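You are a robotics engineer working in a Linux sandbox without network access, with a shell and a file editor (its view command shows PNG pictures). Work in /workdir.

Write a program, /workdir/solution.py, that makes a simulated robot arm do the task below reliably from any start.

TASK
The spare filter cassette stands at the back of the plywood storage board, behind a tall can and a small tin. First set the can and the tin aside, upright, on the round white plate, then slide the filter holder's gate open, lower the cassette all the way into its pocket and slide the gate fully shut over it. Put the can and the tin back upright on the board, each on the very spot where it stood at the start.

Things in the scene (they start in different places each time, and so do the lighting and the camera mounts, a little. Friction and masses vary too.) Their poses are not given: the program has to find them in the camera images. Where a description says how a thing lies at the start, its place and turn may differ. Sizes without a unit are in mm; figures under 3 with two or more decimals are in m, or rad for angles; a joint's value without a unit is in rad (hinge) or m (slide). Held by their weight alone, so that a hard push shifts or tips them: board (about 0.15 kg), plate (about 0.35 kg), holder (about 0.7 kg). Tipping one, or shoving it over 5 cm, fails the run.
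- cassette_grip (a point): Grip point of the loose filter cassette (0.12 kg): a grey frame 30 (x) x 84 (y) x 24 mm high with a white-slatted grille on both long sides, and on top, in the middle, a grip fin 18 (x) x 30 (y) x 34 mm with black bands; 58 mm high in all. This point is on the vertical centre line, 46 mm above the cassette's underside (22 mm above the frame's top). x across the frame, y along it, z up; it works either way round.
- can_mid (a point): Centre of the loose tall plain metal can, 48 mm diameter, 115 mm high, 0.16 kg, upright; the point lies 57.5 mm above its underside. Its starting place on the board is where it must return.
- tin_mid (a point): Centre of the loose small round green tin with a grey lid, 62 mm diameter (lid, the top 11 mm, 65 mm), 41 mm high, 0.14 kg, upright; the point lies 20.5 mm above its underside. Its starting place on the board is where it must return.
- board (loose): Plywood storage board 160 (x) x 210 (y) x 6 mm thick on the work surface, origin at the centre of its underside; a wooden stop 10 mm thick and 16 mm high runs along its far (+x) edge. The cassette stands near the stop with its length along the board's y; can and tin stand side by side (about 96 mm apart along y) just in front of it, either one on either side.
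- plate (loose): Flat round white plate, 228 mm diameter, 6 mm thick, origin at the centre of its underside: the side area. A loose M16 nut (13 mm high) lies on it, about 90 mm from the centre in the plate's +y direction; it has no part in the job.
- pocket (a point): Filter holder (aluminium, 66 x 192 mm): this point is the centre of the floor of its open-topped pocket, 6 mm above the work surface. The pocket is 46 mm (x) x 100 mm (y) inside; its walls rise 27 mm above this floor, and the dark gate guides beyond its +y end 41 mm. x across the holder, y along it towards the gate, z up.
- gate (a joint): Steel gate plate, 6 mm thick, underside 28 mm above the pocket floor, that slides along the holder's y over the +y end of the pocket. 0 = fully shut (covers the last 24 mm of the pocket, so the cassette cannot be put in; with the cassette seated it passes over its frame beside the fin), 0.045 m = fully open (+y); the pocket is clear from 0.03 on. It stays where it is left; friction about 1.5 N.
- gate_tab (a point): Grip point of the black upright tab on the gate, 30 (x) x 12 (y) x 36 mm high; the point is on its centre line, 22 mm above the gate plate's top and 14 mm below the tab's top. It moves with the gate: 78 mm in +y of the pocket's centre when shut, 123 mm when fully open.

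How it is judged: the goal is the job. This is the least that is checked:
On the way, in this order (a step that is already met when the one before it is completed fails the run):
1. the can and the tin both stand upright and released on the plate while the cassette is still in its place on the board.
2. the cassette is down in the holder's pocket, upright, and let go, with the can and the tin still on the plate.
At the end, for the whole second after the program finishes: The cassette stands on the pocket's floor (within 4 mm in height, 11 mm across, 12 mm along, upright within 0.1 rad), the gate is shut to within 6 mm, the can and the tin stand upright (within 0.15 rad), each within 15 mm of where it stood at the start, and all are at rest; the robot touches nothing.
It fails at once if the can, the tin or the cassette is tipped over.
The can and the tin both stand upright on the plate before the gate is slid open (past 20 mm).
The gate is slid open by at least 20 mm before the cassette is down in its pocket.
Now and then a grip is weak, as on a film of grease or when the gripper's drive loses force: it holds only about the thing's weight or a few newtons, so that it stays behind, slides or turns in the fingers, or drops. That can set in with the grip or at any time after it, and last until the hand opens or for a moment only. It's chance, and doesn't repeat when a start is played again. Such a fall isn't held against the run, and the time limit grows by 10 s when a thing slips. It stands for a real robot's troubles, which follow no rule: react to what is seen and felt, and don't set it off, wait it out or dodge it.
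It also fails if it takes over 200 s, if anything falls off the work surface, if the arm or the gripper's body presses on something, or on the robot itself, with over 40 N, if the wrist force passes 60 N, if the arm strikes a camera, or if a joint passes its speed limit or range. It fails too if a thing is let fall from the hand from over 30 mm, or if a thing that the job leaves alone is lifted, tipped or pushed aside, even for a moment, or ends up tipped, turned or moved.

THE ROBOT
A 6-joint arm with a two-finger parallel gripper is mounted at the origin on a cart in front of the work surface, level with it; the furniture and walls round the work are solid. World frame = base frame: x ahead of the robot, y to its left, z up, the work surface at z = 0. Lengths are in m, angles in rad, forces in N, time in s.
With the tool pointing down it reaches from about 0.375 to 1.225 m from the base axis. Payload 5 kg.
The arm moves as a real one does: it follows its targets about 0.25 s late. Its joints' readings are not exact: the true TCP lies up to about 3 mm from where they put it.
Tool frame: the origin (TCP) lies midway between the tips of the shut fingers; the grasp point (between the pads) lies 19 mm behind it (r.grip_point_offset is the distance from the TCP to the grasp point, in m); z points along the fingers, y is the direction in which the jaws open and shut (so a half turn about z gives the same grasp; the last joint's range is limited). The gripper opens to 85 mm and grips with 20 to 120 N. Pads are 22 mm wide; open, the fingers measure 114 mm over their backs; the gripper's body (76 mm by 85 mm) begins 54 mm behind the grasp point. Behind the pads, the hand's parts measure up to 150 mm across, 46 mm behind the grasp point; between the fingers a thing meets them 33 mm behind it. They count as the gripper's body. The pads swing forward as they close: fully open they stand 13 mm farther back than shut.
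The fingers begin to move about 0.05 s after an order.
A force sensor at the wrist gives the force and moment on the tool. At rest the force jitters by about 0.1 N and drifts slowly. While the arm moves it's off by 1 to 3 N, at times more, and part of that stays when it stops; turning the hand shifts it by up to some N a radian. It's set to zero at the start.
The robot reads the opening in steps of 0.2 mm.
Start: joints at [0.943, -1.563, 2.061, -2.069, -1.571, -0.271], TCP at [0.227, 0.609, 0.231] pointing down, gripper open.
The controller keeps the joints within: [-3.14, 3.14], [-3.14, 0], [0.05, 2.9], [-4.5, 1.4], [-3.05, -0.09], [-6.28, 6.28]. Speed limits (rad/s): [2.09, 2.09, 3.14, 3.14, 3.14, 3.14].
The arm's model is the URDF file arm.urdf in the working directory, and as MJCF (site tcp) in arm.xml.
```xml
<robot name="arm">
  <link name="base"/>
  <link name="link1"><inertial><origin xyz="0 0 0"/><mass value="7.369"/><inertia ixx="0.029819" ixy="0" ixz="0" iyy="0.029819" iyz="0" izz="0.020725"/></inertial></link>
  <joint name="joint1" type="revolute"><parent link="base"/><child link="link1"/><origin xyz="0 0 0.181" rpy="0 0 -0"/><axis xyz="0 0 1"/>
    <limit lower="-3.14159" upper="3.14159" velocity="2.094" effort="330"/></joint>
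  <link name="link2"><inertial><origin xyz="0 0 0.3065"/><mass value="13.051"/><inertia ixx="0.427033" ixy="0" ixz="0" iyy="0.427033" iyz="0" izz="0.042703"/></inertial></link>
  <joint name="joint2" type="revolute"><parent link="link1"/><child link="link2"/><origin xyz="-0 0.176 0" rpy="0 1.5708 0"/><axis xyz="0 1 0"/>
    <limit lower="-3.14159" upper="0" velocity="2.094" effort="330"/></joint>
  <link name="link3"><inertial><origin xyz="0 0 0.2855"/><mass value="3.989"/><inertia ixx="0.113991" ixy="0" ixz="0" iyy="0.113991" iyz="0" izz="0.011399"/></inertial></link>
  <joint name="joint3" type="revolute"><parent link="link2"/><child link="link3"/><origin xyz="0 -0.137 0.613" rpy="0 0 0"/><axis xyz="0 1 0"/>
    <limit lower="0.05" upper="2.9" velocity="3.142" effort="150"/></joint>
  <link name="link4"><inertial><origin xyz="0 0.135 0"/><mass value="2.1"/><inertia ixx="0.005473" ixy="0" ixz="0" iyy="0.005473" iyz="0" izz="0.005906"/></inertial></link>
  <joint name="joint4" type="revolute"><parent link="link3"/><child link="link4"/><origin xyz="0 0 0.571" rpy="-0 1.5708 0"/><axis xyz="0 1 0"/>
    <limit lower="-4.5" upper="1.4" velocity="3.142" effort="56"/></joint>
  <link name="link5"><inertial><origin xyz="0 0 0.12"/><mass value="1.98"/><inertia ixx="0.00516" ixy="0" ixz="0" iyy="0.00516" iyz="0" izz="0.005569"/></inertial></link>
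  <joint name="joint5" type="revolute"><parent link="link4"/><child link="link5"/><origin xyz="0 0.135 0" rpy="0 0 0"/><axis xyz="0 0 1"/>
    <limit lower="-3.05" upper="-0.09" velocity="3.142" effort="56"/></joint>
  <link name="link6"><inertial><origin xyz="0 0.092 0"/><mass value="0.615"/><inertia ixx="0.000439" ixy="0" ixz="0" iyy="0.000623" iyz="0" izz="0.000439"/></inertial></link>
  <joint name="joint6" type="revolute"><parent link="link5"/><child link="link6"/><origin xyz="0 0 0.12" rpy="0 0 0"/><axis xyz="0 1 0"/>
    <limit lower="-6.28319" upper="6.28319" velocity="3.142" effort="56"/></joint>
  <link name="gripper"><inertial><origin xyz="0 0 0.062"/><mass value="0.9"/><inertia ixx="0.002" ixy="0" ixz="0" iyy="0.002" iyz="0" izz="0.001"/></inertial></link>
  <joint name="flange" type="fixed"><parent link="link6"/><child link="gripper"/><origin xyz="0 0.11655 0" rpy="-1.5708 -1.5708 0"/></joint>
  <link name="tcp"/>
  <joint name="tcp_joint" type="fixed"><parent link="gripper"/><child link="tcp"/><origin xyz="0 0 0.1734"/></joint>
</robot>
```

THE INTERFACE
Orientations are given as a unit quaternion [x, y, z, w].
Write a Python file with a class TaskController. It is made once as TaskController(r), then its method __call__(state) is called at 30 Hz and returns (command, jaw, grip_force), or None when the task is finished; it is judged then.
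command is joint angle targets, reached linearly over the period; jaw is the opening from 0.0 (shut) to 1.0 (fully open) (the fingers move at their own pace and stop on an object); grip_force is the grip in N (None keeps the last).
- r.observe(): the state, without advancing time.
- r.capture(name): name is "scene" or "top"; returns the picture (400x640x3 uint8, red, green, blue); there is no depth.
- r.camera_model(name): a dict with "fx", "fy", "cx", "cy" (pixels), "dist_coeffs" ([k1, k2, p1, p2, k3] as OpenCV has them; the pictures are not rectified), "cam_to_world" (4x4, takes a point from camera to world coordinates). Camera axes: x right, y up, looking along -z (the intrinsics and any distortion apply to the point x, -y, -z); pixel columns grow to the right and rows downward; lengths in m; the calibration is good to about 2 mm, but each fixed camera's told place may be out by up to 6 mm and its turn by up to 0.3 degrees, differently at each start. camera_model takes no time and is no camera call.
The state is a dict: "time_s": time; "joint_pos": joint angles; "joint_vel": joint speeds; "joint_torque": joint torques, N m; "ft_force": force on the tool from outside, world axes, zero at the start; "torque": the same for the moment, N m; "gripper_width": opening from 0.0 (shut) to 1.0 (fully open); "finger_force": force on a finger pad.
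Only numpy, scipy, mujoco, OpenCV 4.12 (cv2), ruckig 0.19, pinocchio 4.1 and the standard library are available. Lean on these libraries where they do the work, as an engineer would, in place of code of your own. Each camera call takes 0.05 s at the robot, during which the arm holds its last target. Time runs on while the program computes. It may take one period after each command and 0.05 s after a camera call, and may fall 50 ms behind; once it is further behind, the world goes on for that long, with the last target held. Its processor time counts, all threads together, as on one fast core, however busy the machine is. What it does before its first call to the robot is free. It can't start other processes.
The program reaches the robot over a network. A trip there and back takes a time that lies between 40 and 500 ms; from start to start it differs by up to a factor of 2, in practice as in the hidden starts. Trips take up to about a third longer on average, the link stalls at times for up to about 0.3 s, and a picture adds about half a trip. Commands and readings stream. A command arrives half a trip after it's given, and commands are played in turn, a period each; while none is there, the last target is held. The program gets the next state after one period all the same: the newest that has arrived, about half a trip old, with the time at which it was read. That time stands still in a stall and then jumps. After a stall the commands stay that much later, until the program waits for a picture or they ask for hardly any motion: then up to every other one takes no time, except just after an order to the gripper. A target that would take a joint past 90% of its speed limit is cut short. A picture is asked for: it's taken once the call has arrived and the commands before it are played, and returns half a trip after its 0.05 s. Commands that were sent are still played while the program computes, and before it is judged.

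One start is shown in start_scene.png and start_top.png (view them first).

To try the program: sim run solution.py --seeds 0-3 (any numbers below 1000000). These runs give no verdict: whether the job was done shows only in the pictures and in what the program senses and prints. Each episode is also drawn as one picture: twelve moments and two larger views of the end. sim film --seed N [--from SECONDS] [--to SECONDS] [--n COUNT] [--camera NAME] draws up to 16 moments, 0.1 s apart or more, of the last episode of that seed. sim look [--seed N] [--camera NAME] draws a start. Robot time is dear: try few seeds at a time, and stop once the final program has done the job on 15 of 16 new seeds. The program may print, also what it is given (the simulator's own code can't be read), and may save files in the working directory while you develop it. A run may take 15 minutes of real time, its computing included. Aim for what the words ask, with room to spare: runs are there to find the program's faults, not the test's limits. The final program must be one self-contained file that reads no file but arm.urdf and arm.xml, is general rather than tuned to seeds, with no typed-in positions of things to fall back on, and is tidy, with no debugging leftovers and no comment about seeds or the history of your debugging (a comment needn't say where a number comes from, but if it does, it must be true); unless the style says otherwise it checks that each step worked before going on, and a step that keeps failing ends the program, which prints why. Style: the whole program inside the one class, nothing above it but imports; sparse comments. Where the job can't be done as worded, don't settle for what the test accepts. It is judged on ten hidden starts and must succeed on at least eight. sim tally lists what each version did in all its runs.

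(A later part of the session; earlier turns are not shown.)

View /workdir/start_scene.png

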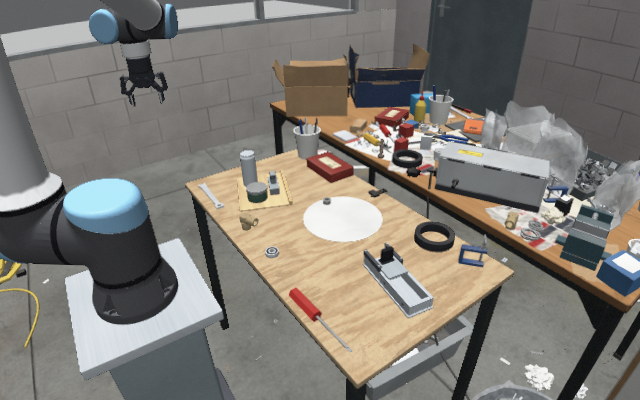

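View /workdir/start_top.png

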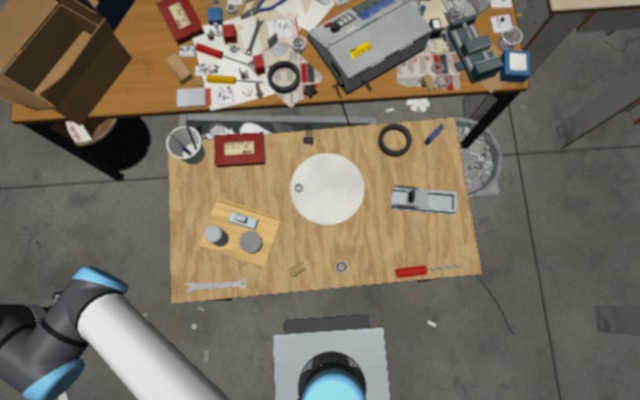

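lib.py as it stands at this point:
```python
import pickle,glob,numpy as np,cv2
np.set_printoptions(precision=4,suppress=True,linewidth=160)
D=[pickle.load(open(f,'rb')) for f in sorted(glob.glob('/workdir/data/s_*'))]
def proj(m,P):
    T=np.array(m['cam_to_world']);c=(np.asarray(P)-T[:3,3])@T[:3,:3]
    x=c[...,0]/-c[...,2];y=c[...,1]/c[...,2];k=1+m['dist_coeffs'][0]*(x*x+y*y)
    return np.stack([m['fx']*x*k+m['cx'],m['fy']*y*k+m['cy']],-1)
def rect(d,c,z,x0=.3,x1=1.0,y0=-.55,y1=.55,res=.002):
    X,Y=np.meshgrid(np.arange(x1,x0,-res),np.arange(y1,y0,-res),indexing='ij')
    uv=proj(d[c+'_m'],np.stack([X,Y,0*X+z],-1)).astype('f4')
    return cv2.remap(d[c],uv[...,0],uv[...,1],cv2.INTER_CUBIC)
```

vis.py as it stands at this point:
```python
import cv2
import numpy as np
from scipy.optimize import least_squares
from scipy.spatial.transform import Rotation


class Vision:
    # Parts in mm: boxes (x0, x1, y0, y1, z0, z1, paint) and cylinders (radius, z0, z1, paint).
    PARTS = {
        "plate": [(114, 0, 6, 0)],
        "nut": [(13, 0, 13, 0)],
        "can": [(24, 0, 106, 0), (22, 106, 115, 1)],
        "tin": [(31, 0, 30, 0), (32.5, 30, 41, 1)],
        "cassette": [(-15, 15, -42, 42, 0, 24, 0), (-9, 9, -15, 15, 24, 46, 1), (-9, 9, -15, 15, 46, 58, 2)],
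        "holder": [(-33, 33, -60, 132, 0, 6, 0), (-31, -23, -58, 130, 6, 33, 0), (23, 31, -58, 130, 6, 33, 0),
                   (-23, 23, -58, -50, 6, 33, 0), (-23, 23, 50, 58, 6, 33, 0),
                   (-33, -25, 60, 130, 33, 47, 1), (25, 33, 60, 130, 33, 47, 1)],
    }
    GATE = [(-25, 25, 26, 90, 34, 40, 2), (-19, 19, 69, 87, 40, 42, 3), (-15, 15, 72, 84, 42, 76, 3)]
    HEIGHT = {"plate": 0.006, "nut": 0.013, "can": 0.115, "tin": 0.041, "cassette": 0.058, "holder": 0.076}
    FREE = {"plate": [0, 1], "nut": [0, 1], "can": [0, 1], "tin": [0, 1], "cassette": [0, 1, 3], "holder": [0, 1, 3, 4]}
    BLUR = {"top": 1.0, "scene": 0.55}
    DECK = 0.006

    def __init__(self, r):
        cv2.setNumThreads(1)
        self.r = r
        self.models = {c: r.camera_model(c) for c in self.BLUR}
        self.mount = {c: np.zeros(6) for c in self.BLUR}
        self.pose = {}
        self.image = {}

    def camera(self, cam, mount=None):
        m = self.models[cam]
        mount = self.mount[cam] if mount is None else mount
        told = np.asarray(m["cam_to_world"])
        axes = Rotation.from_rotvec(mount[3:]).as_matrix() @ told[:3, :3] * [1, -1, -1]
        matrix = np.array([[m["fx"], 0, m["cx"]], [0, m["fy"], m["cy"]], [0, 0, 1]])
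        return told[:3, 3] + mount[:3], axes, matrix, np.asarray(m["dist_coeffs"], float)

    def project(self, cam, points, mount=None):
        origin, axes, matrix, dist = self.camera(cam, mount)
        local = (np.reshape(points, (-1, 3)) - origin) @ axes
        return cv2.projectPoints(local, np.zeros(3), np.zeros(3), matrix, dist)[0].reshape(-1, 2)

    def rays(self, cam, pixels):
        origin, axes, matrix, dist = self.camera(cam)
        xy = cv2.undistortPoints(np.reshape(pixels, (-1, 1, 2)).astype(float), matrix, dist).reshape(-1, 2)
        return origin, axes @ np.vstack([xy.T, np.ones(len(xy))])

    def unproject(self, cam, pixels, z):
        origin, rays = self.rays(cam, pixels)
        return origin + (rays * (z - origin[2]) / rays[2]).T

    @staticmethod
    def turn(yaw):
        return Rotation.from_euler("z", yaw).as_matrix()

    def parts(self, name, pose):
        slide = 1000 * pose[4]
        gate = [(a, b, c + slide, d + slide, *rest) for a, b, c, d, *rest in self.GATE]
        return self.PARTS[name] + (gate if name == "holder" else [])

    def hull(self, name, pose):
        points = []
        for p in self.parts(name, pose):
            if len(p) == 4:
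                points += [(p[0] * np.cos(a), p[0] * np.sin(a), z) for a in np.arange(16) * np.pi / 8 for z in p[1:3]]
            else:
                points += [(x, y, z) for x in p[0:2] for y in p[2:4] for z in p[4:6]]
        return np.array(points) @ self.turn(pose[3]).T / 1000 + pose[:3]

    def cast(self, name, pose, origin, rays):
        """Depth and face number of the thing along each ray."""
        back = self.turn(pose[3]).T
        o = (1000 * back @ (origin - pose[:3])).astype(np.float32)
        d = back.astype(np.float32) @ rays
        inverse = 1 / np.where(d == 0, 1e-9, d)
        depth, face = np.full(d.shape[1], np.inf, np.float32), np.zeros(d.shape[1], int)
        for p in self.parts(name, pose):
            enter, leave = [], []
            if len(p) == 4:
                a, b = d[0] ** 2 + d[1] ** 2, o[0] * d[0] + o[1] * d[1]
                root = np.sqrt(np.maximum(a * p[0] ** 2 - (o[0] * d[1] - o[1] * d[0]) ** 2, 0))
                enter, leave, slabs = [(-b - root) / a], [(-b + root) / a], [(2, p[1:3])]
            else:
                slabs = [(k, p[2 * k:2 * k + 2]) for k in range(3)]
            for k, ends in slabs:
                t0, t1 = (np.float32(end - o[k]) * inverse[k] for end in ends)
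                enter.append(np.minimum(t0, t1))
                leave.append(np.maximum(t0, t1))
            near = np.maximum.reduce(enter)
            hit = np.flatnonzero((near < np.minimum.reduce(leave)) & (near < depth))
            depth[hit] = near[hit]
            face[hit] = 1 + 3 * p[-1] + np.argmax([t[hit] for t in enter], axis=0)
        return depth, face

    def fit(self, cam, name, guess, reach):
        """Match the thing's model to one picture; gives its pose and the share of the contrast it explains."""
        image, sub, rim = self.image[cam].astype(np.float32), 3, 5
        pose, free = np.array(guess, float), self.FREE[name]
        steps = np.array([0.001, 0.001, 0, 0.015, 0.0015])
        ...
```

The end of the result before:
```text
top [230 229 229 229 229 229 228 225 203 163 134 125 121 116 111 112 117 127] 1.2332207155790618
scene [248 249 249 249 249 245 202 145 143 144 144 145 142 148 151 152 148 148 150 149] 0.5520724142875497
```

```bash
cd /workdir; python - <<'E'
s=open('vis.py').read()
s=s[:s.index('    def fit(self')]
s=s.replace('"scene": 0.55','"scene": 0.5')
s=s.replace("        self.image = {}\n","        self.image = {}\n        self.sights = []\n        self.latest = {}\n        self.touches = []\n")
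s+='''    def backdrop(self, cam, name, box, sub):
        """Rays through a window of the picture, with the depth and face numbers of all the other things."""
        u, v = np.meshgrid(*((np.arange(box[k] * sub, box[k + 2] * sub) + 0.5) / sub - 0.5 for k in (0, 1)))
        origin, rays = self.rays(cam, np.stack([u, v], -1))
        rays = rays.astype(np.float32)
        depth, face = np.full(u.size, np.inf, np.float32), np.zeros(u.size, int)
        for i, (other, pose) in enumerate(self.pose.items()):
            if other != name and np.linalg.norm(pose[:2] - self.unproject(cam, (u.mean(), v.mean()), 0.03)[0, :2]) < 0.35:
                d, f = self.cast(other, pose, origin, rays)
                face, depth = np.where(d < depth, f + self.FACES * (i + 1), face), np.minimum(d, depth)
        return origin, rays, depth, face

    def window(self, cam, name, pose, margin):
        outline = self.project(cam, self.hull(name, pose))
        return np.r_[np.floor(outline.min(0)) - margin, np.ceil(outline.max(0)) + margin + 1].astype(int)

    def crop(self, cam, box):
        rows, cols = self.image[cam].shape[:2]
        pixels = self.image[cam][np.ix_(np.arange(box[1], box[3]).clip(0, rows - 1), np.arange(box[0], box[2]).clip(0, cols - 1))]
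        return pixels.astype(np.float32) @ np.float32([[0.2, 0.7, -0.35], [0.2, 0, 0.7], [0.2, -0.7, -0.35]])

    def align(self, cam, name, pose, reach):
        """Shift the model by whole pixels to where its faces look most uniform and distinct."""
        box = self.window(cam, name, pose, 3)
        origin, rays, depth, face = self.backdrop(cam, name, box, 1)
        d, f = self.cast(name, pose, origin, rays)
        shape = (box[3] - box[1], box[2] - box[0])
        area = cv2.dilate(np.uint8(d < depth).reshape(shape), np.ones((7, 7))) > 0
        face = np.where(d < depth, f, face).reshape(shape)
        image = self.crop(cam, box + np.array([-1, -1, 1, 1]) * reach)
        image -= image.mean((0, 1))

        def total(values, mask):
            return cv2.filter2D(values, -1, np.float32(mask), anchor=(0, 0))[:2 * reach + 1, :2 * reach + 1]

        def power(mask):
            return (total(image, mask) ** 2).sum(2) / mask.sum()

        mean = power(area)
        between = sum(power(area & (face == k)) for k in np.unique(face[area])) - mean
        score = between / (total(image ** 2, area).sum(2) - mean + 100 * area.sum())
        shift = np.array(np.unravel_index(score.argmax(), score.shape))[::-1] - reach
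        middle = self.middle(name, pose)
        return np.r_[self.unproject(cam, self.project(cam, middle) + shift, middle[2])[0, :2], pose[2:]], score.max()

    def middle(self, name, pose):
        return pose[:3] + [0, 0, min(self.HEIGHT[name], 0.045 if name != "can" else 1) / 2]

    def fit(self, cam, name, pose, debug=False):
        """Refine a pose in one picture; also gives the share of the local contrast that the thing explains."""
        sub = 2 if name == "plate" else 3
        pose, free, steps = pose.copy(), self.FREE[name], np.array([0.001, 0.001, 0, 0.015, 0.0015])
        box = self.window(cam, name, pose, 6)
        image = self.crop(cam, box)
        rows, cols = image.shape[:2]
        origin, rays, depth, behind = self.backdrop(cam, name, box, sub)
        mask = np.zeros((rows, cols), np.uint8)
        cv2.fillConvexPoly(mask, cv2.convexHull(np.int32(np.round(self.project(cam, self.hull(name, pose)) - box[:2]))), 1)
        area = cv2.dilate(mask, cv2.getStructuringElement(cv2.MORPH_ELLIPSE, (9, 9))) > 0
        near = np.flatnonzero(area.repeat(sub, 0).repeat(sub, 1))
        rays, depth, image = rays[:, near], depth[near], image[area]
        cell = np.arange(rows * cols).reshape(rows, cols).repeat(sub, 0).repeat(sub, 1).ravel()
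        slope = np.argwhere(area) / [rows, cols] - 0.5

        def faces(pose):
            d, f = self.cast(name, pose, origin, rays)
            face = behind.copy()
            face[near[d < depth]] = f[d < depth]
            return face

        def cover(face, kinds):
            count = len(kinds)
            index = np.searchsorted(kinds, face).clip(max=count - 1)
            share = np.bincount(cell * count + index, minlength=rows * cols * count).astype(np.float32) / sub ** 2
            share = cv2.GaussianBlur(share.reshape(rows, cols, count), (0, 0), self.BLUR[cam])[area].reshape(-1, count)
            return np.hstack([share, slope * share[:, :1]]).astype(float)

        def paint(share):
            weight = np.ones((len(image), 1))
            for _ in range(3):
                weighted = share * weight
                colours = np.linalg.solve(weighted.T @ share + 1e-3 * np.eye(share.shape[1]), weighted.T @ image)
                error = image - share @ colours
                weight = 1 / (1 + (error ** 2).sum(1, keepdims=True) / 15 ** 2)
            return colours, error, weight

        for _ in range(8):
            face = faces(pose)
            kinds = np.flatnonzero(np.bincount(face))
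            share = cover(face, kinds)
            colours, error, weight = paint(share)
            slopes = []
            for k in free:
                step = np.eye(5)[k] * steps[k]
                change = (cover(faces(pose + step), kinds) - cover(faces(pose - step), kinds)) @ colours / 2
                slopes.append((change * weight ** 0.5).ravel())
            slopes = np.array(slopes)
            move = np.linalg.solve(slopes @ slopes.T + 100 * np.eye(len(free)), slopes @ (error * weight ** 0.5).ravel())
            pose[free] += np.clip(1.3 * move, -3, 3) * steps[free]
            if np.abs(move).max() < 0.1:
                break
        without = paint(cover(behind, np.flatnonzero(np.bincount(behind))))[1]
        match = 1 - np.linalg.norm(error, axis=1).sum() / np.linalg.norm(without, axis=1).sum()
        if debug:
            a = np.zeros((3, rows, cols, 3)); a[0][area] = image; a[1][area] = image - error; a[2][area] = error
            return pose, match, a, np.log1p((error ** 2).sum(1) / 225).mean()
        return pose, match

    def survey(self):
        """Rough places of everything: grey shapes against the wood, in the top picture mapped onto the table."""
        cell = 0.003
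        x, y = np.meshgrid(np.arange(0.15, 1.1, cell), np.arange(-0.75, 0.75, cell), indexing="ij")
        uv = np.float32(self.project("top", np.stack([x, y, 0 * x + 0.03], -1))).reshape(*x.shape, 2)
        view = cv2.remap(self.image["top"], uv, None, cv2.INTER_LINEAR).astype(np.float32)
        light = view.mean(2)
        warmth = (view[..., 0] - view[..., 2]) / (light + 20)
        _, blobs, stats, _ = cv2.connectedComponentsWithStats(cv2.erode(np.uint8(warmth > 0.3), np.ones((3, 3))))
        top = blobs == 1 + stats[1:, cv2.CC_STAT_AREA].argmax()
        table = np.zeros(x.shape, np.uint8)
        cv2.fillConvexPoly(table, cv2.convexHull(cv2.findNonZero(np.uint8(top))), 1)
        grey = np.float32(np.clip(2 - 3.5 * np.abs(warmth) / np.median(warmth[top]) * 0.9, 0, 1) * table)

        def outline(size, yaw, grow):
            half = int(np.hypot(size[0], size[-1]) / 2 / cell) + 6
            grid = np.mgrid[-half:half + 1, -half:half + 1] * cell
            if len(size) == 1:
                return np.hypot(*grid) < size[0] / 2 + grow
            local = np.abs(np.tensordot(self.turn(yaw)[:2, :2].T, grid, 1))
            return (local[0] < size[0] / 2 + grow) & (local[1] < size[1] / 2 + grow)

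        def find(name, size, where, z):
            best = []
            for yaw in np.radians(np.arange(-90, 90, 6)) if len(size) == 2 else [0.0]:
                inside = outline(size, yaw, 0)
                ring = outline(size, yaw, 0.012) & ~outline(size, yaw, 0.003)
                score = cv2.filter2D(grey, -1, np.float32(inside / inside.sum() - ring / ring.sum())) * where
                best.append((score.max(), score.argmax(), yaw))
            score, at, yaw = max(best)
            print(name, round(score, 2), end=' ')
            self.pose[name] = np.array([x.flat[at], y.flat[at], z, yaw, 0])
            spot = np.zeros(x.shape, np.uint8)
            spot.flat[at] = 1
            grey[cv2.dilate(spot, np.uint8(outline(size, yaw, 0.003))) > 0] = 0

        def within(name, radius):
            return np.hypot(x - self.pose[name][0], y - self.pose[name][1]) < radius

        find("plate", [0.228], table, 0)
        find("holder", [0.066, 0.192], table, 0)
        find("tin", [0.065], table * (cv2.blur(light, (13, 13)) > 0.3 * np.median(light[top])), self.DECK)
        find("cassette", [0.032, 0.086], within("tin", 0.14), self.DECK)
        find("can", [0.048], within("tin", 0.17) & within("cassette", 0.16), self.DECK)
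        for name, z in (("plate", 0.006), ("can", 0.065)):
            self.pose[name][:2] = self.unproject("top", self.project("top", [*self.pose[name][:2], 0.03]), z)[0, :2]
        at = np.where(within("plate", 0.104), cv2.blur(light, (9, 9)), np.inf).argmin()
        self.pose["nut"] = np.array([x.flat[at], y.flat[at], self.DECK, 0, 0])
        centre, options = self.pose["holder"], []
        for yaw in (centre[3], centre[3] + np.pi):
            pose = np.r_[centre[:3] - self.turn(yaw) @ [0, 0.036, 0], yaw, 0]
            options.append(self.align("top", "holder", pose, 3))
        print([round(o[1], 2) for o in options])
        self.pose["holder"] = max(options, key=lambda o: o[1])[0]
'''
s=s.replace("    DECK =","    FACES = 16\n    DECK =")
open('vis.py','w').write(s)
E
cat > t1.py <<'E'
from lib import *
from vis import Vision
import time
class R:
    def __init__(s,d): s.d=d
    def camera_model(s,c): return s.d[c+'_m']
    def capture(s,c): return s.d[c]
if __name__=='__main__':
  tiles=[];keep=[]
  for d in D:
    v=Vision(R(d)); v.image={c:d[c] for c in v.BLUR}
    t=time.process_time(); v.survey(); t1=time.process_time()
    out={}
    for n in v.pose:
        p,sc=v.align('top',n,v.pose[n],5); p,m,a,c=v.fit('top',n,p,True); v.pose[n]=p; out[n]=(p,sc,m,a)
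    t2=time.process_time()
    for n in v.pose:
        p,sc=v.align('scene',n,v.pose[n],7); p,m,a,c=v.fit('scene',n,p,True)
        print('  %-9s'%n,out[n][0],'%.2f %.2f | %.2f %.2f'%(*out[n][1:3],sc,m),((p-out[n][0])*[1e3,1e3,0,57,1e3]).round(1))
        keep.append((n,out[n][0],p))
        if n in('holder','can','cassette','tin'):
          for aa in (a,out[n][3]):
            im=np.hstack([aa[0][...,0]*1.6,aa[1][...,0]*1.6,128+3*aa[2][...,0]]).clip(0,255); T=np.zeros((90,270));im=im[:90,:270];T[:im.shape[0],:im.shape[1]]=im;tiles.append(T)
    print('  time',t1-t,t2-t1,time.process_time()-t2)
  pickle.dump(keep,open('keep.pkl','wb'))
  cv2.imwrite('/tmp/a.png',cv2.resize(np.vstack([np.hstack(tiles[i:i+2]) for i in range(24,40,2)]),None,fx=3,fy=3,interpolation=0))
E
OMP_NUM_THREADS=1 python t1.py
```

View /tmp/a.png

```text
plate 0.99 holder 0.84 tin 0.98 cassette 0.92 can 0.73 [np.float64(0.72), np.float64(0.51)]
  plate     [ 0.5026 -0.2128  0.      0.      0.    ] 0.76 0.73 | 0.69 0.75 [-4.2  3.   0.   0.   0. ]
  holder    [0.5266 0.0514 0.     0.0144 0.0031] 0.72 0.83 | 0.79 0.81 [-3.7  2.7  0.  -0.7 -0.4]
  tin       [0.458 0.271 0.006 0.    0.   ] 0.78 0.85 | 0.84 0.79 [-2.6  2.   0.   0.   0. ]
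  cassette  [ 0.5225  0.3207  0.006  -0.0521  0.    ] 0.78 0.86 | 0.59 0.46 [-2.7  1.2  0.  -2.5  0. ]
  can       [0.4701 0.3646 0.006  0.     0.    ] 0.83 0.87 | 0.41 0.49 [-5.8 -5.3  0.   0.   0. ]
  nut       [ 0.5833 -0.2671  0.006   0.      0.    ] 0.73 0.05 | 0.75 0.00 [-5.4  7.2  0.   0.   0. ]
  time 0.8680098009999999 0.342046882 0.3426558019999999
plate 0.97 holder 0.84 tin 0.97 cassette 0.9 can 0.75 [np.float64(0.76), np.float64(0.55)]
  plate     [ 0.5228 -0.3157  0.      0.      0.    ] 0.78 0.81 | 0.76 0.76 [  5.4 -10.9   0.    0.    0. ]
  holder    [ 0.589  -0.0212  0.      0.018   0.002 ] 0.76 0.86 | 0.74 0.79 [ 7.  -6.7  0.  -0.2  1.6]
  tin       [0.424  0.3623 0.006  0.     0.    ] 0.81 0.87 | 0.69 0.30 [ -8.7 -56.3   0.    0.    0. ]
  cassette  [ 0.4819  0.3103  0.006  -0.1447  0.    ] 0.83 0.89 | 0.63 0.54 [ 8.4 -5.   0.  -2.4  0. ]
  can       [0.4119 0.2712 0.006  0.     0.    ] 0.81 0.86 | 0.38 0.64 [ 5.9 -5.9  0.   0.   0. ]
  nut       [ 0.5308 -0.2302  0.006   0.      0.    ] 0.53 0.58 | 0.69 0.54 [ 7.  -6.8  0.   0.   0. ]
  time 0.7395611 0.29395214199999975 0.38329545900000017
plate 0.98 holder 0.86 tin 0.96 cassette 0.85 can 0.72 [np.float64(0.64), np.float64(0.52)]
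  plate     [0.4724 0.2279 0.     0.     0.    ] 0.77 0.76 | 0.71 0.75 [1.1 9.6 0.  0.  0. ]
  holder    [ 0.5168 -0.1283  0.     -0.2482  0.004 ] 0.64 0.85 | 0.81 0.78 [-0.1  4.8  0.  -0.4  0.6]
  tin       [ 0.4173 -0.3737  0.006   0.      0.    ] 0.79 0.83 | 0.84 0.85 [-1.3  1.2  0.   0.   0. ]
  cassette  [ 0.4746 -0.3273  0.006  -0.0507  0.    ] 0.74 0.78 | 0.71 0.72 [-0.3 -0.1  0.  -1.8  0. ]
  can       [ 0.4179 -0.2793  0.006   0.      0.    ] 0.81 0.87 | 0.75 0.76 [-0.7  5.   0.   0.   0. ]
  nut       [0.4663 0.3204 0.006  0.     0.    ] 0.67 0.54 | 0.79 0.56 [ 0.6 11.3  0.   0.   0. ]
  time 0.7765083190000004 0.47549717999999963 0.5663979479999997
plate 0.98 holder 0.93 tin 0.95 cassette 0.77 can 0.76 [np.float64(0.7), np.float64(0.52)]
  plate     [0.4812 0.2923 0.     0.     0.    ] 0.77 0.80 | 0.79 0.81 [-7.6  5.8  0.   0.   0. ]
  holder    [ 0.4511 -0.3336  0.     -0.1734  0.0033] 0.70 0.85 | 0.80 0.82 [-8.3  3.7  0.  -0.4  1.1]
  tin       [0.5082 0.0489 0.006  0.     0.    ] 0.81 0.87 | 0.76 0.29 [-5.5  5.1  0.   0.   0. ]
  cassette  [ 0.5311 -0.0273  0.006  -0.5081  0.    ] 0.80 0.81 | 0.80 0.73 [-6.2  4.7  0.  -0.1  0. ]
  can       [ 0.4632 -0.0364  0.006   0.      0.    ] 0.78 0.83 | 0.74 0.67 [-8.7  5.   0.   0.   0. ]
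  nut       [0.5117 0.3758 0.006  0.     0.    ] 0.48 0.63 | 0.75 0.64 [-6.   8.3  0.   0.   0. ]
  time 1.1406130360000004 0.59848692 0.6211514309999995
plate 0.97 holder 0.88 tin 0.94 cassette 0.93 can 0.76 [np.float64(0.75), np.float64(0.47)]
  plate     [0.4618 0.2991 0.     0.     0.    ] 0.75 0.78 | 0.80 0.85 [-2.9 -5.3  0.   0.   0. ]
  holder    [ 0.4771 -0.3116  0.     -0.0144  0.0012] 0.75 0.86 | 0.79 0.82 [ 2.4 -4.4  0.   0.1  0.9]
  tin       [ 0.5149 -0.0412  0.006   0.      0.    ] 0.80 0.91 | 0.85 0.83 [ 2.3 -2.7  0.   0.   0. ]
  cassette  [ 0.5829 -0.0066  0.006  -0.2432  0.    ] 0.80 0.86 | 0.73 0.71 [ 1.1 -2.7  0.  -1.9  0. ]
  can       [0.5325 0.0728 0.006  0.     0.    ] 0.81 0.86 | 0.54 0.67 [-0.9 -2.3  0.   0.   0. ]
  nut       [0.4862 0.3876 0.006  0.     0.    ] 0.46 0.67 | 0.74 0.63 [-2.  -0.9  0.   0.   0. ]
  time 1.1112306270000012 0.5187034399999995 0.436236439
plate 0.98 holder 0.87 tin 0.98 cassette 0.87 can 0.72 [np.float64(0.71), np.float64(0.48)]
  plate     [ 0.5523 -0.0122  0.      0.      0.    ] 0.73 0.76 | 0.77 0.73 [ 6.1 11.6  0.   0.   0. ]
  holder    [0.5217 0.2568 0.     0.1802 0.0047] 0.71 0.86 | 0.64 0.69 [ 6.2 15.5  0.  -0.3  1.7]
  tin       [ 0.467  -0.3517  0.006   0.      0.    ] 0.75 0.89 | 0.82 0.83 [4.6 8.6 0.  0.  0. ]
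  cassette  [ 0.5108 -0.2886  0.006   0.2043  0.    ] 0.72 0.80 | 0.71 0.65 [ 5.3  9.2  0.  -1.1  0. ]
  can       [ 0.4476 -0.2592  0.006   0.      0.    ] 0.78 0.90 | 0.80 0.78 [ 4.9 12.2  0.   0.   0. ]
  nut       [0.5571 0.0793 0.006  0.     0.    ] 0.47 0.70 | 0.74 0.54 [ 6.3 14.1  0.   0.   0. ]
  time 0.899088098 0.46742022799999994 0.5676489300000007
plate 0.98 holder 0.92 tin 0.94 cassette 0.92 can 0.73 [np.float64(0.76), np.float64(0.5)]
  plate     [0.5733 0.0134 0.     0.     0.    ] 0.76 0.79 | 0.78 0.82 [-4.  -1.8  0.   0.   0. ]
  holder    [ 0.4513  0.2525  0.     -0.1333  0.0009] 0.76 0.87 | 0.68 0.68 [-4.9 -0.3  0.  -0.   0.2]
  tin       [ 0.4891 -0.2209  0.006   0.      0.    ] 0.79 0.90 | 0.86 0.80 [0.5 0.1 0.  0.  0. ]
  cassette  [ 0.5301 -0.2835  0.006  -0.3132  0.    ] 0.77 0.81 | 0.67 0.53 [-0.5  0.6  0.   0.9  0. ]
  can       [ 0.456  -0.3275  0.006   0.      0.    ] 0.82 0.84 | 0.75 0.72 [0.9 2.4 0.  0.  0. ]
  nut       [0.6017 0.1005 0.006  0.     0.    ] 0.48 0.71 | 0.77 0.63 [-2.7  2.1  0.   0.   0. ]
  time 0.915299396 0.35695806999999924 0.5953521770000005
plate 0.97 holder 0.91 tin 0.95 cassette 0.87 can 0.75 [np.float64(0.75), np.float64(0.5)]
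  plate     [0.4949 0.3032 0.     0.     0.    ] 0.75 0.77 | 0.81 0.83 [ 2.3 -2.   0.   0.   0. ]
  holder    [ 0.5822 -0.025   0.     -0.1049  0.0041] 0.76 0.85 | 0.70 0.70 [ 0.6  0.5  0.  -0.9  0.1]
  tin       [ 0.5047 -0.2651  0.006   0.      0.    ] 0.80 0.89 | 0.82 0.82 [ 0.5 -0.6  0.   0.   0. ]
  cassette  [ 0.5676 -0.2266  0.006  -0.0965  0.    ] 0.75 0.77 | 0.69 0.70 [-0.4 -1.7  0.  -3.6  0. ]
  can       [ 0.5161 -0.1568  0.006   0.      0.    ] 0.78 0.87 | 0.76 0.76 [-0.6  1.5  0.   0.   0. ]
  nut       [0.4709 0.3918 0.006  0.     0.    ] 0.53 0.70 | 0.68 0.59 [3.7 1.6 0.  0.  0. ]
  time 1.1737113089999998 0.6316497719999994 0.5989013050000018
plate 0.98 holder 0.88 tin 0.97 cassette 0.86 can 0.73 [np.float64(0.77), np.float64(0.52)]
  plate     [0.5065 0.224  0.     0.     0.    ] 0.76 0.78 | 0.79 0.79 [-5.8 10.4  0.   0.   0. ]
  holder    [ 0.5747 -0.1317  0.     -0.2196  0.0013] 0.77 0.86 | 0.81 0.79 [-7.   5.3  0.  -0.   0.3]
  tin       [ 0.4095 -0.3818  0.006   0.      0.    ] 0.80 0.90 | 0.83 0.78 [-6.2  3.   0.   0.   0. ]
  cassette  [ 0.4702 -0.3387  0.006  -0.0652  0.    ] 0.72 0.74 | 0.67 0.66 [-7.1  3.5  0.  -2.7  0. ]
  can       [ 0.4145 -0.287   0.006   0.      0.    ] 0.79 0.88 | 0.76 0.79 [-7.6  5.6  0.   0.   0. ]
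  nut       [0.4777 0.3114 0.006  0.     0.    ] 0.52 0.68 | 0.79 0.56 [-6.4 11.5  0.   0.   0. ]
  time 0.9554255159999983 0.493432128000002 0.6400356679999994
plate 0.98 holder 0.91 tin 0.9 cassette 0.82 can 0.69 [np.float64(0.76), np.float64(0.48)]
  plate     [ 0.4594 -0.282   0.      0.      0.    ] 0.77 0.80 | 0.75 0.76 [ 3.1 -0.9  0.   0.   0. ]
  holder    [ 0.5091  0.2647  0.     -0.1167  0.0045] 0.76 0.85 | 0.66 0.67 [ 3.5 -2.7  0.  -0.6  0.2]
  tin       [0.5556 0.0594 0.006  0.     0.    ] 0.77 0.87 | 0.80 0.70 [ 5.1 -2.3  0.   0.   0. ]
  cassette  [ 0.599   0.0042  0.006  -0.1928  0.    ] 0.66 0.67 | 0.71 0.67 [5.  0.8 0.  0.6 0. ]
  can       [ 0.5273 -0.0261  0.006   0.      0.    ] 0.81 0.89 | 0.66 0.68 [ 2.8 -0.1  0.   0.   0. ]
  nut       [ 0.4672 -0.195   0.006   0.      0.    ] 0.52 0.64 | 0.70 0.70 [4.4 1.8 0.  0.  0. ]
  time 1.1201225979999982 0.5900729079999998 0.5576335310000005
plate 0.98 holder 0.9 tin 0.89 cassette 0.88 can 0.74 [np.float64(0.75), np.float64(0.55)]
  plate     [0.4717 0.2964 0.     0.     0.    ] 0.77 0.77 | 0.78 0.81 [4.7 6.1 0.  0.  0. ]
  holder    [ 0.5643 -0.0273  0.     -0.0799  0.0009] 0.75 0.84 | 0.78 0.79 [ 7.4  6.8  0.  -0.3  1.9]
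  tin       [ 0.4834 -0.2591  0.006   0.      0.    ] 0.78 0.83 | 0.76 0.63 [7.5 2.6 0.  0.  0. ]
  cassette  [ 0.5118 -0.3222  0.006  -0.5248  0.    ] 0.77 0.80 | 0.64 0.62 [ 7.9  1.8  0.  -2.   0. ]
  can       [ 0.4329 -0.3458  0.006   0.      0.    ] 0.83 0.88 | 0.69 0.67 [5.7 5.7 0.  0.  0. ]
  nut       [0.4437 0.3816 0.006  0.     0.    ] 0.44 0.63 | 0.75 0.47 [ 7.3 12.5  0.   0.   0. ]
  time 1.1772288569999994 0.502917569000001 0.6876331150000006
plate 0.98 holder 0.95 tin 0.97 cassette 0.92 can 0.75 [np.float64(0.73), np.float64(0.48)]
  plate     [ 0.4619 -0.2662  0.      0.      0.    ] 0.77 0.79 | 0.78 0.77 [-0.1 -3.6  0.   0.   0. ]
  holder    [0.4061 0.2949 0.     0.0113 0.0052] 0.73 0.85 | 0.64 0.68 [-0.1 -3.2  0.  -0.2 -0. ]
  tin       [0.5613 0.0398 0.006  0.     0.    ] 0.79 0.86 | 0.82 0.58 [ 0.6 -4.7  0.   0.   0. ]
  cassette  [ 0.5906 -0.0418  0.006  -0.4263  0.    ] 0.82 0.85 | 0.76 0.75 [ 1.7 -1.4  0.  -0.7  0. ]
  can       [ 0.5026 -0.0679  0.006   0.      0.    ] 0.82 0.86 | 0.77 0.74 [-0.3 -1.6  0.   0.   0. ]
  nut       [ 0.4837 -0.1799  0.006   0.      0.    ] 0.51 0.63 | 0.72 0.66 [1. 0. 0. 0. 0.]
  time 1.0911036379999999 0.6498594329999996 0.5504427880000016
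[ WARN:0@25.278] global loadsave.cpp:1063 imwrite_ Unsupported depth image for selected encoder is fallbacked to CV_8U.
```

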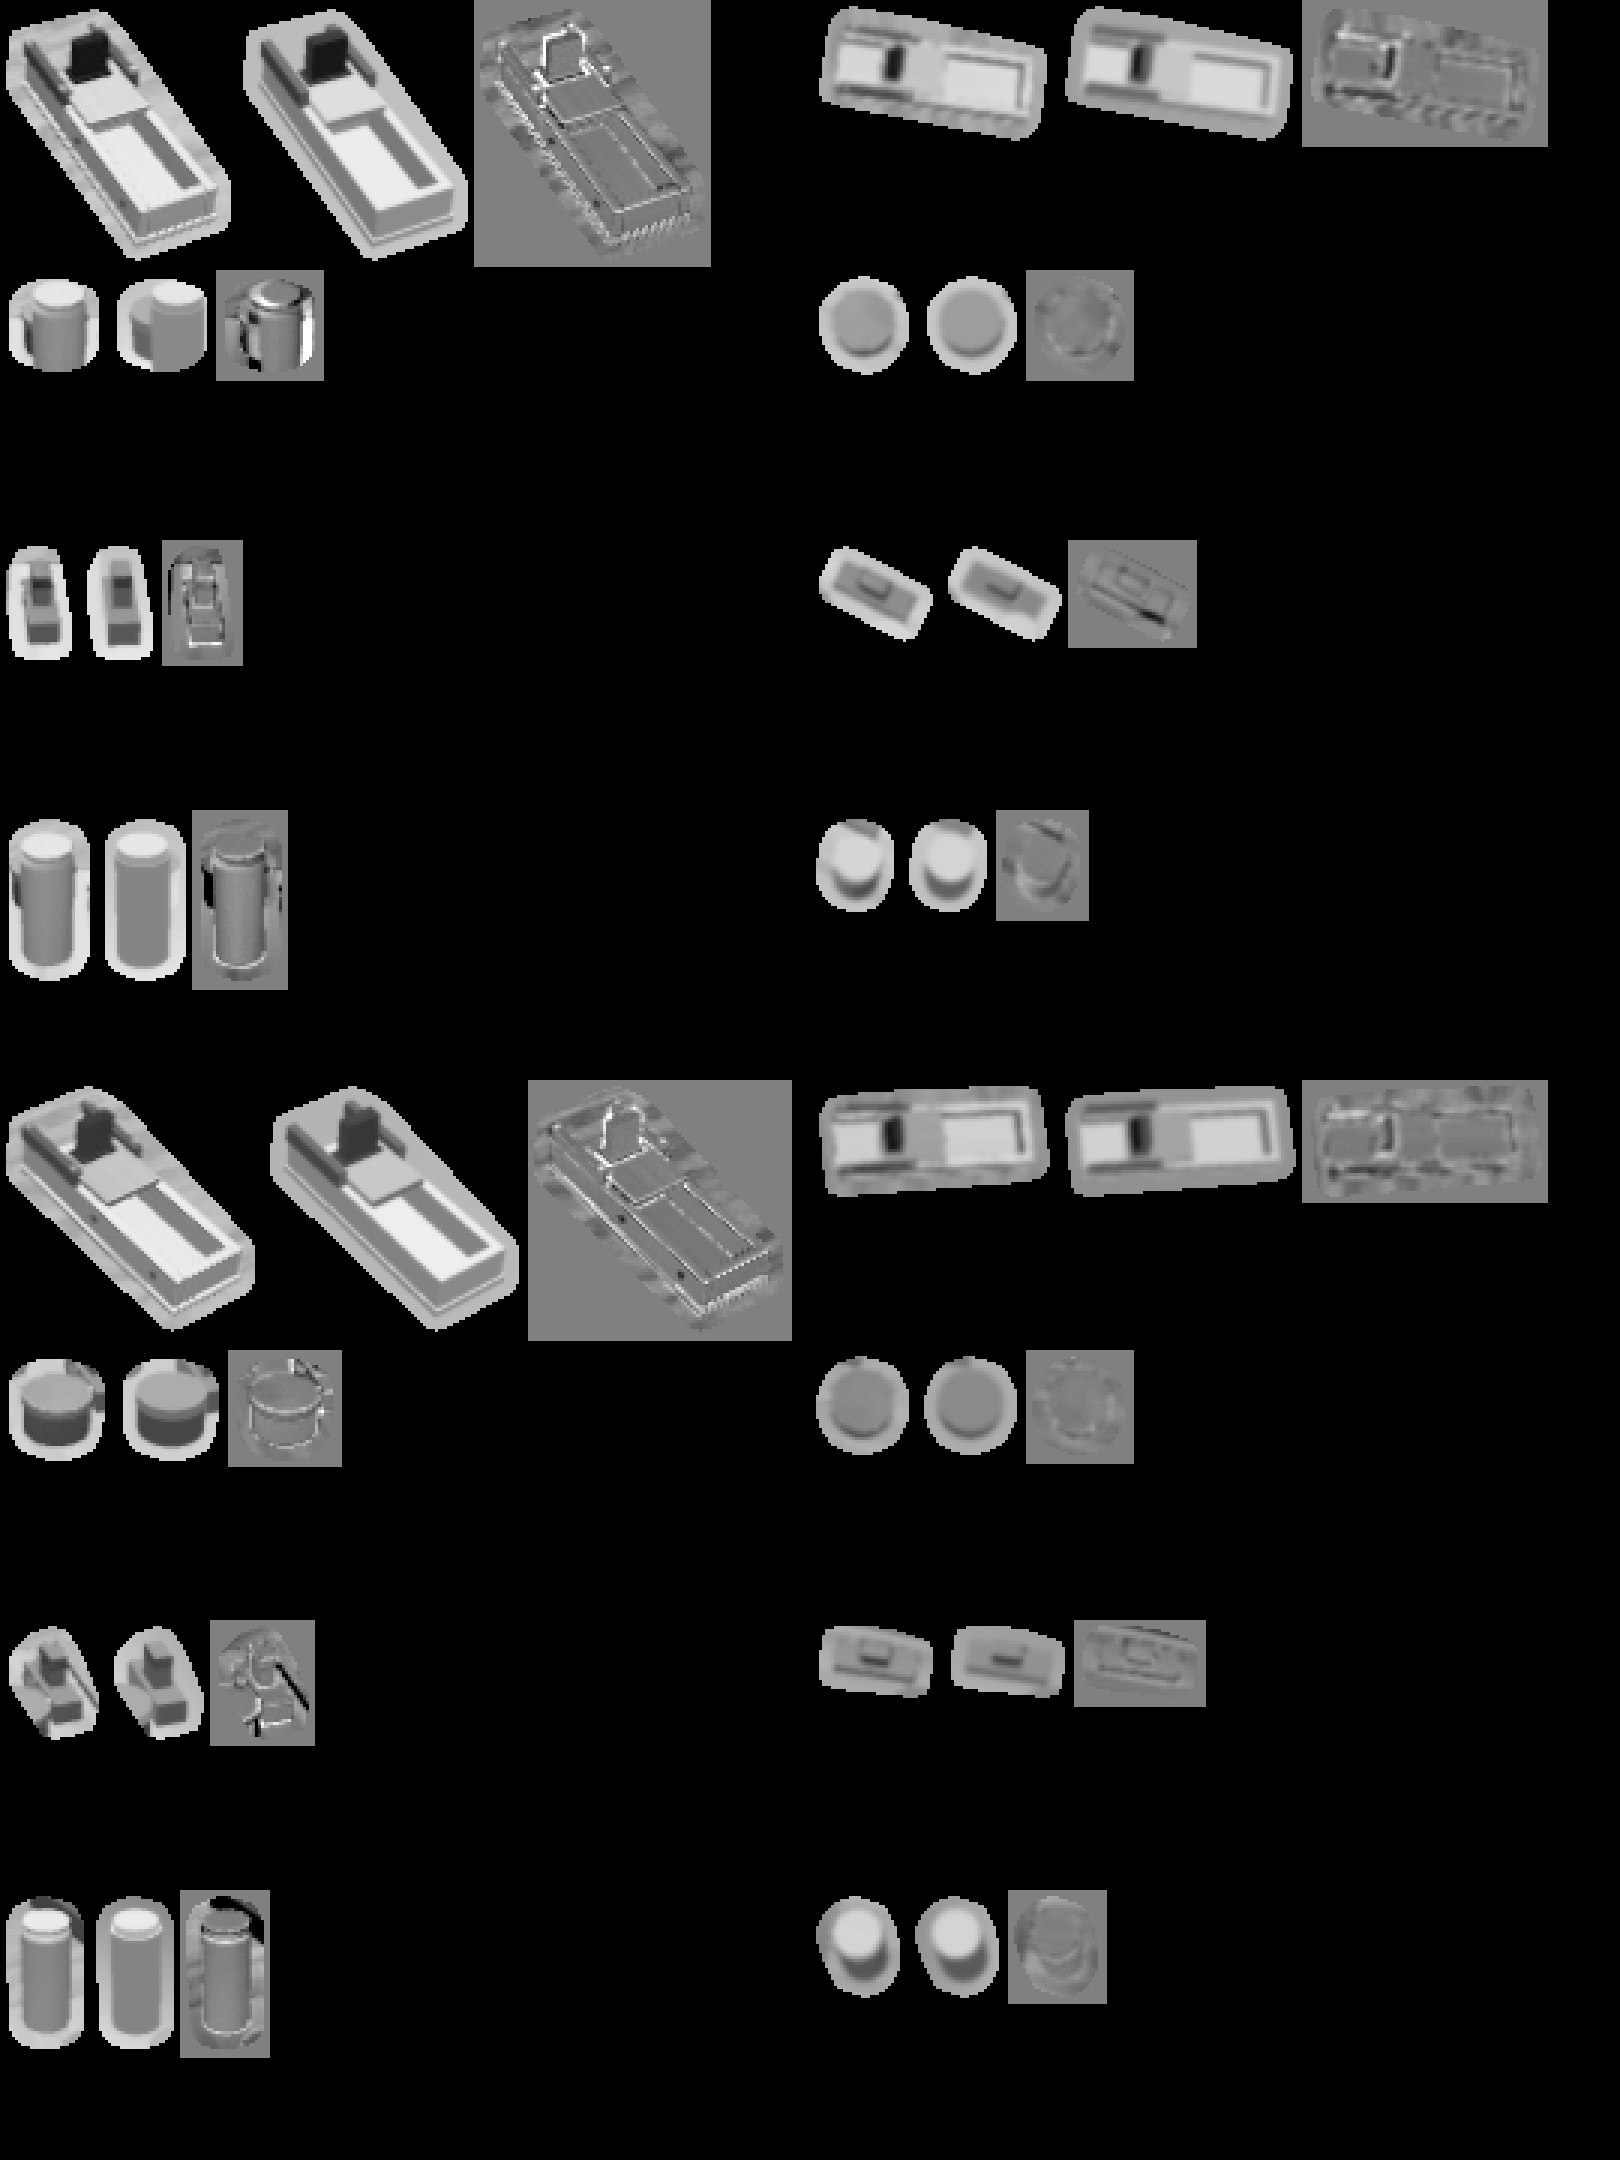

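```bash
cd /workdir; python - <<'E'
s=open('vis.py').read()
s=s.replace("return pixels.astype(np.float32) @","return np.float32(255 * (pixels / 255) ** self.GAMMA) @").replace("    FACES =","    GAMMA = 1.0\n    FACES =")
s=s.replace("at = np.where(within(\"plate\", 0.104), cv2.blur(light, (9, 9)), np.inf).argmin()",
"spots = cv2.morphologyEx(light, cv2.MORPH_BLACKHAT, np.uint8(outline([0.04], 0, 0)))\n        at = (cv2.blur(spots, (9, 9)) * within(\"plate\", 0.105)).argmax()")
s=s.replace("return pose, match, a, np.log1p((error ** 2).sum(1) / 225).mean()","return pose, match, a, np.log1p((error ** 2).sum(1) / 225).mean()")
open('vis.py','w').write(s)
E
cat > t2.py <<'E'
from t1 import *
from multiprocessing import Pool
K=pickle.load(open('keep.pkl','rb'))
def one(a):
    i,cam,names,kw=a
    d=D[i];v=Vision(R(d)); v.image={c:d[c] for c in v.BLUR}
    for k,x in kw.items(): setattr(v,k,x)
    v.pose={n:(p if cam=='top' else q) for n,p,q in K[i*6:i*6+6]}
    return [v.fit(cam,n,v.pose[n],True)[1::2] for n in names]
if __name__=='__main__':
  P=Pool(4)
  for cam,bl in (('top',[.85,1,1.15]),('scene',[.3,.45,.6])):
    for g in (1,1.5,2.2):
        for b in bl:
            r=np.array(P.map(one,[(i,cam,['holder','can','cassette'],dict(GAMMA=g,BLUR={cam:b})) for i in (2,4,5,7,8,9,10,11)]))
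            print(cam,g,b,r.mean(0)[:,0])
E
OMP_NUM_THREADS=1 python t2.py
```

```text
top 1 0.85 [0.8576 0.8788 0.8637]
top 1 1 [0.8536 0.8784 0.8554]
top 1 1.15 [0.8424 0.8709 0.8367]
top 1.5 0.85 [0.8665 0.8863 0.8668]
top 1.5 1 [0.8635 0.8861 0.8592]
top 1.5 1.15 [0.8522 0.8777 0.8413]
top 2.2 0.85 [0.8669 0.8903 0.8636]
top 2.2 1 [0.8655 0.8883 0.858 ]
top 2.2 1.15 [0.8553 0.8773 0.8405]
scene 1 0.3 [0.7295 0.7381 0.696 ]
scene 1 0.45 [0.7432 0.7462 0.709 ]
scene 1 0.6 [0.7429 0.7465 0.7122]
scene 1.5 0.3 [0.7391 0.75   0.7021]
scene 1.5 0.45 [0.7544 0.7582 0.7157]
scene 1.5 0.6 [0.7537 0.7581 0.7192]
scene 2.2 0.3 [0.7467 0.7603 0.7042]
scene 2.2 0.45 [0.7637 0.7688 0.7174]
scene 2.2 0.6 [0.7619 0.7685 0.7202]
```

```bash
cd /workdir; sed -i 's/GAMMA = 1.0/GAMMA = 2.2/; s/"top": 1.0, "scene": 0.5/"top": 0.9, "scene": 0.5/' vis.py; cat > t3.py <<'E'
from t2 import *
def build(p):
    P=dict(Vision.PARTS)
    P['holder']=[(-33,33,p['y0'],p['y0']+192,0,6,0),(-p['w'],-23,p['e0'],p['e1'],6,33,0),(23,p['w'],p['e0'],p['e1'],6,33,0),(-23,23,p['e0'],-50,6,33,0),(-23,23,50,p['iw'],6,33,0),
      (-p['gx1'],-p['gx0'],p['gy0'],p['gy1'],33,47,1),(p['gx0'],p['gx1'],p['gy0'],p['gy1'],33,47,1)]
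    G=[(-p['gw'],p['gw'],26,p['gl'],34,40,2),(-p['fx'],p['fx'],78-p['fy'],78+p['fy'],40,42,3),(-15,15,72,84,42,76,3)]
    P['can']=[(24,0,p['cz'],0),(p['cr'],p['cz'],115,1)]
    return dict(PARTS=P,GATE=G)
p=dict(y0=-60,w=31,e0=-58,e1=130,iw=58,gx0=25,gx1=33,gy0=60,gy1=130,gw=25,gl=90,fx=19,fy=9,cz=106,cr=22)
P=Pool(4)
def sc(p,n):
    r=P.map(one,[(i,c,[n],build(p)) for i in (2,3,4,7,10,6) for c in ('scene','top')]); return np.mean([x[0][0] for x in r])
for n,keys in (('holder',list(p)[:-2]),('can',['cz','cr'])):
  best=sc(p,n);print(best)
  for st in (2,1):
    for k in keys:
        for s in (st,-st):
            ok=False
            while True:
                q=dict(p);q[k]+=s;c=sc(q,n)
                if c>best+2e-4: p,best,ok=q,c,True
                else: break
            if ok:break
    print(best,p)
E
OMP_NUM_THREADS=1 python t3.py
```

```text
0.8319616843326038
0.8366448932252588 {'y0': -60, 'w': 31, 'e0': -58, 'e1': 132, 'iw': 58, 'gx0': 25, 'gx1': 33, 'gy0': 60, 'gy1': 132, 'gw': 27, 'gl': 90, 'fx': 17, 'fy': 9, 'cz': 106, 'cr': 22}
0.8380014309139917 {'y0': -60, 'w': 31, 'e0': -58, 'e1': 132, 'iw': 58, 'gx0': 26, 'gx1': 33, 'gy0': 60, 'gy1': 132, 'gw': 26, 'gl': 90, 'fx': 17, 'fy': 9, 'cz': 106, 'cr': 22}
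0.8155365024454415
0.8248433798303668 {'y0': -60, 'w': 31, 'e0': -58, 'e1': 132, 'iw': 58, 'gx0': 26, 'gx1': 33, 'gy0': 60, 'gy1': 132, 'gw': 26, 'gl': 90, 'fx': 17, 'fy': 9, 'cz': 100, 'cr': 22}
0.8268681182963973 {'y0': -60, 'w': 31, 'e0': -58, 'e1': 132, 'iw': 58, 'gx0': 26, 'gx1': 33, 'gy0': 60, 'gy1': 132, 'gw': 26, 'gl': 90, 'fx': 17, 'fy': 9, 'cz': 100, 'cr': 21}
```

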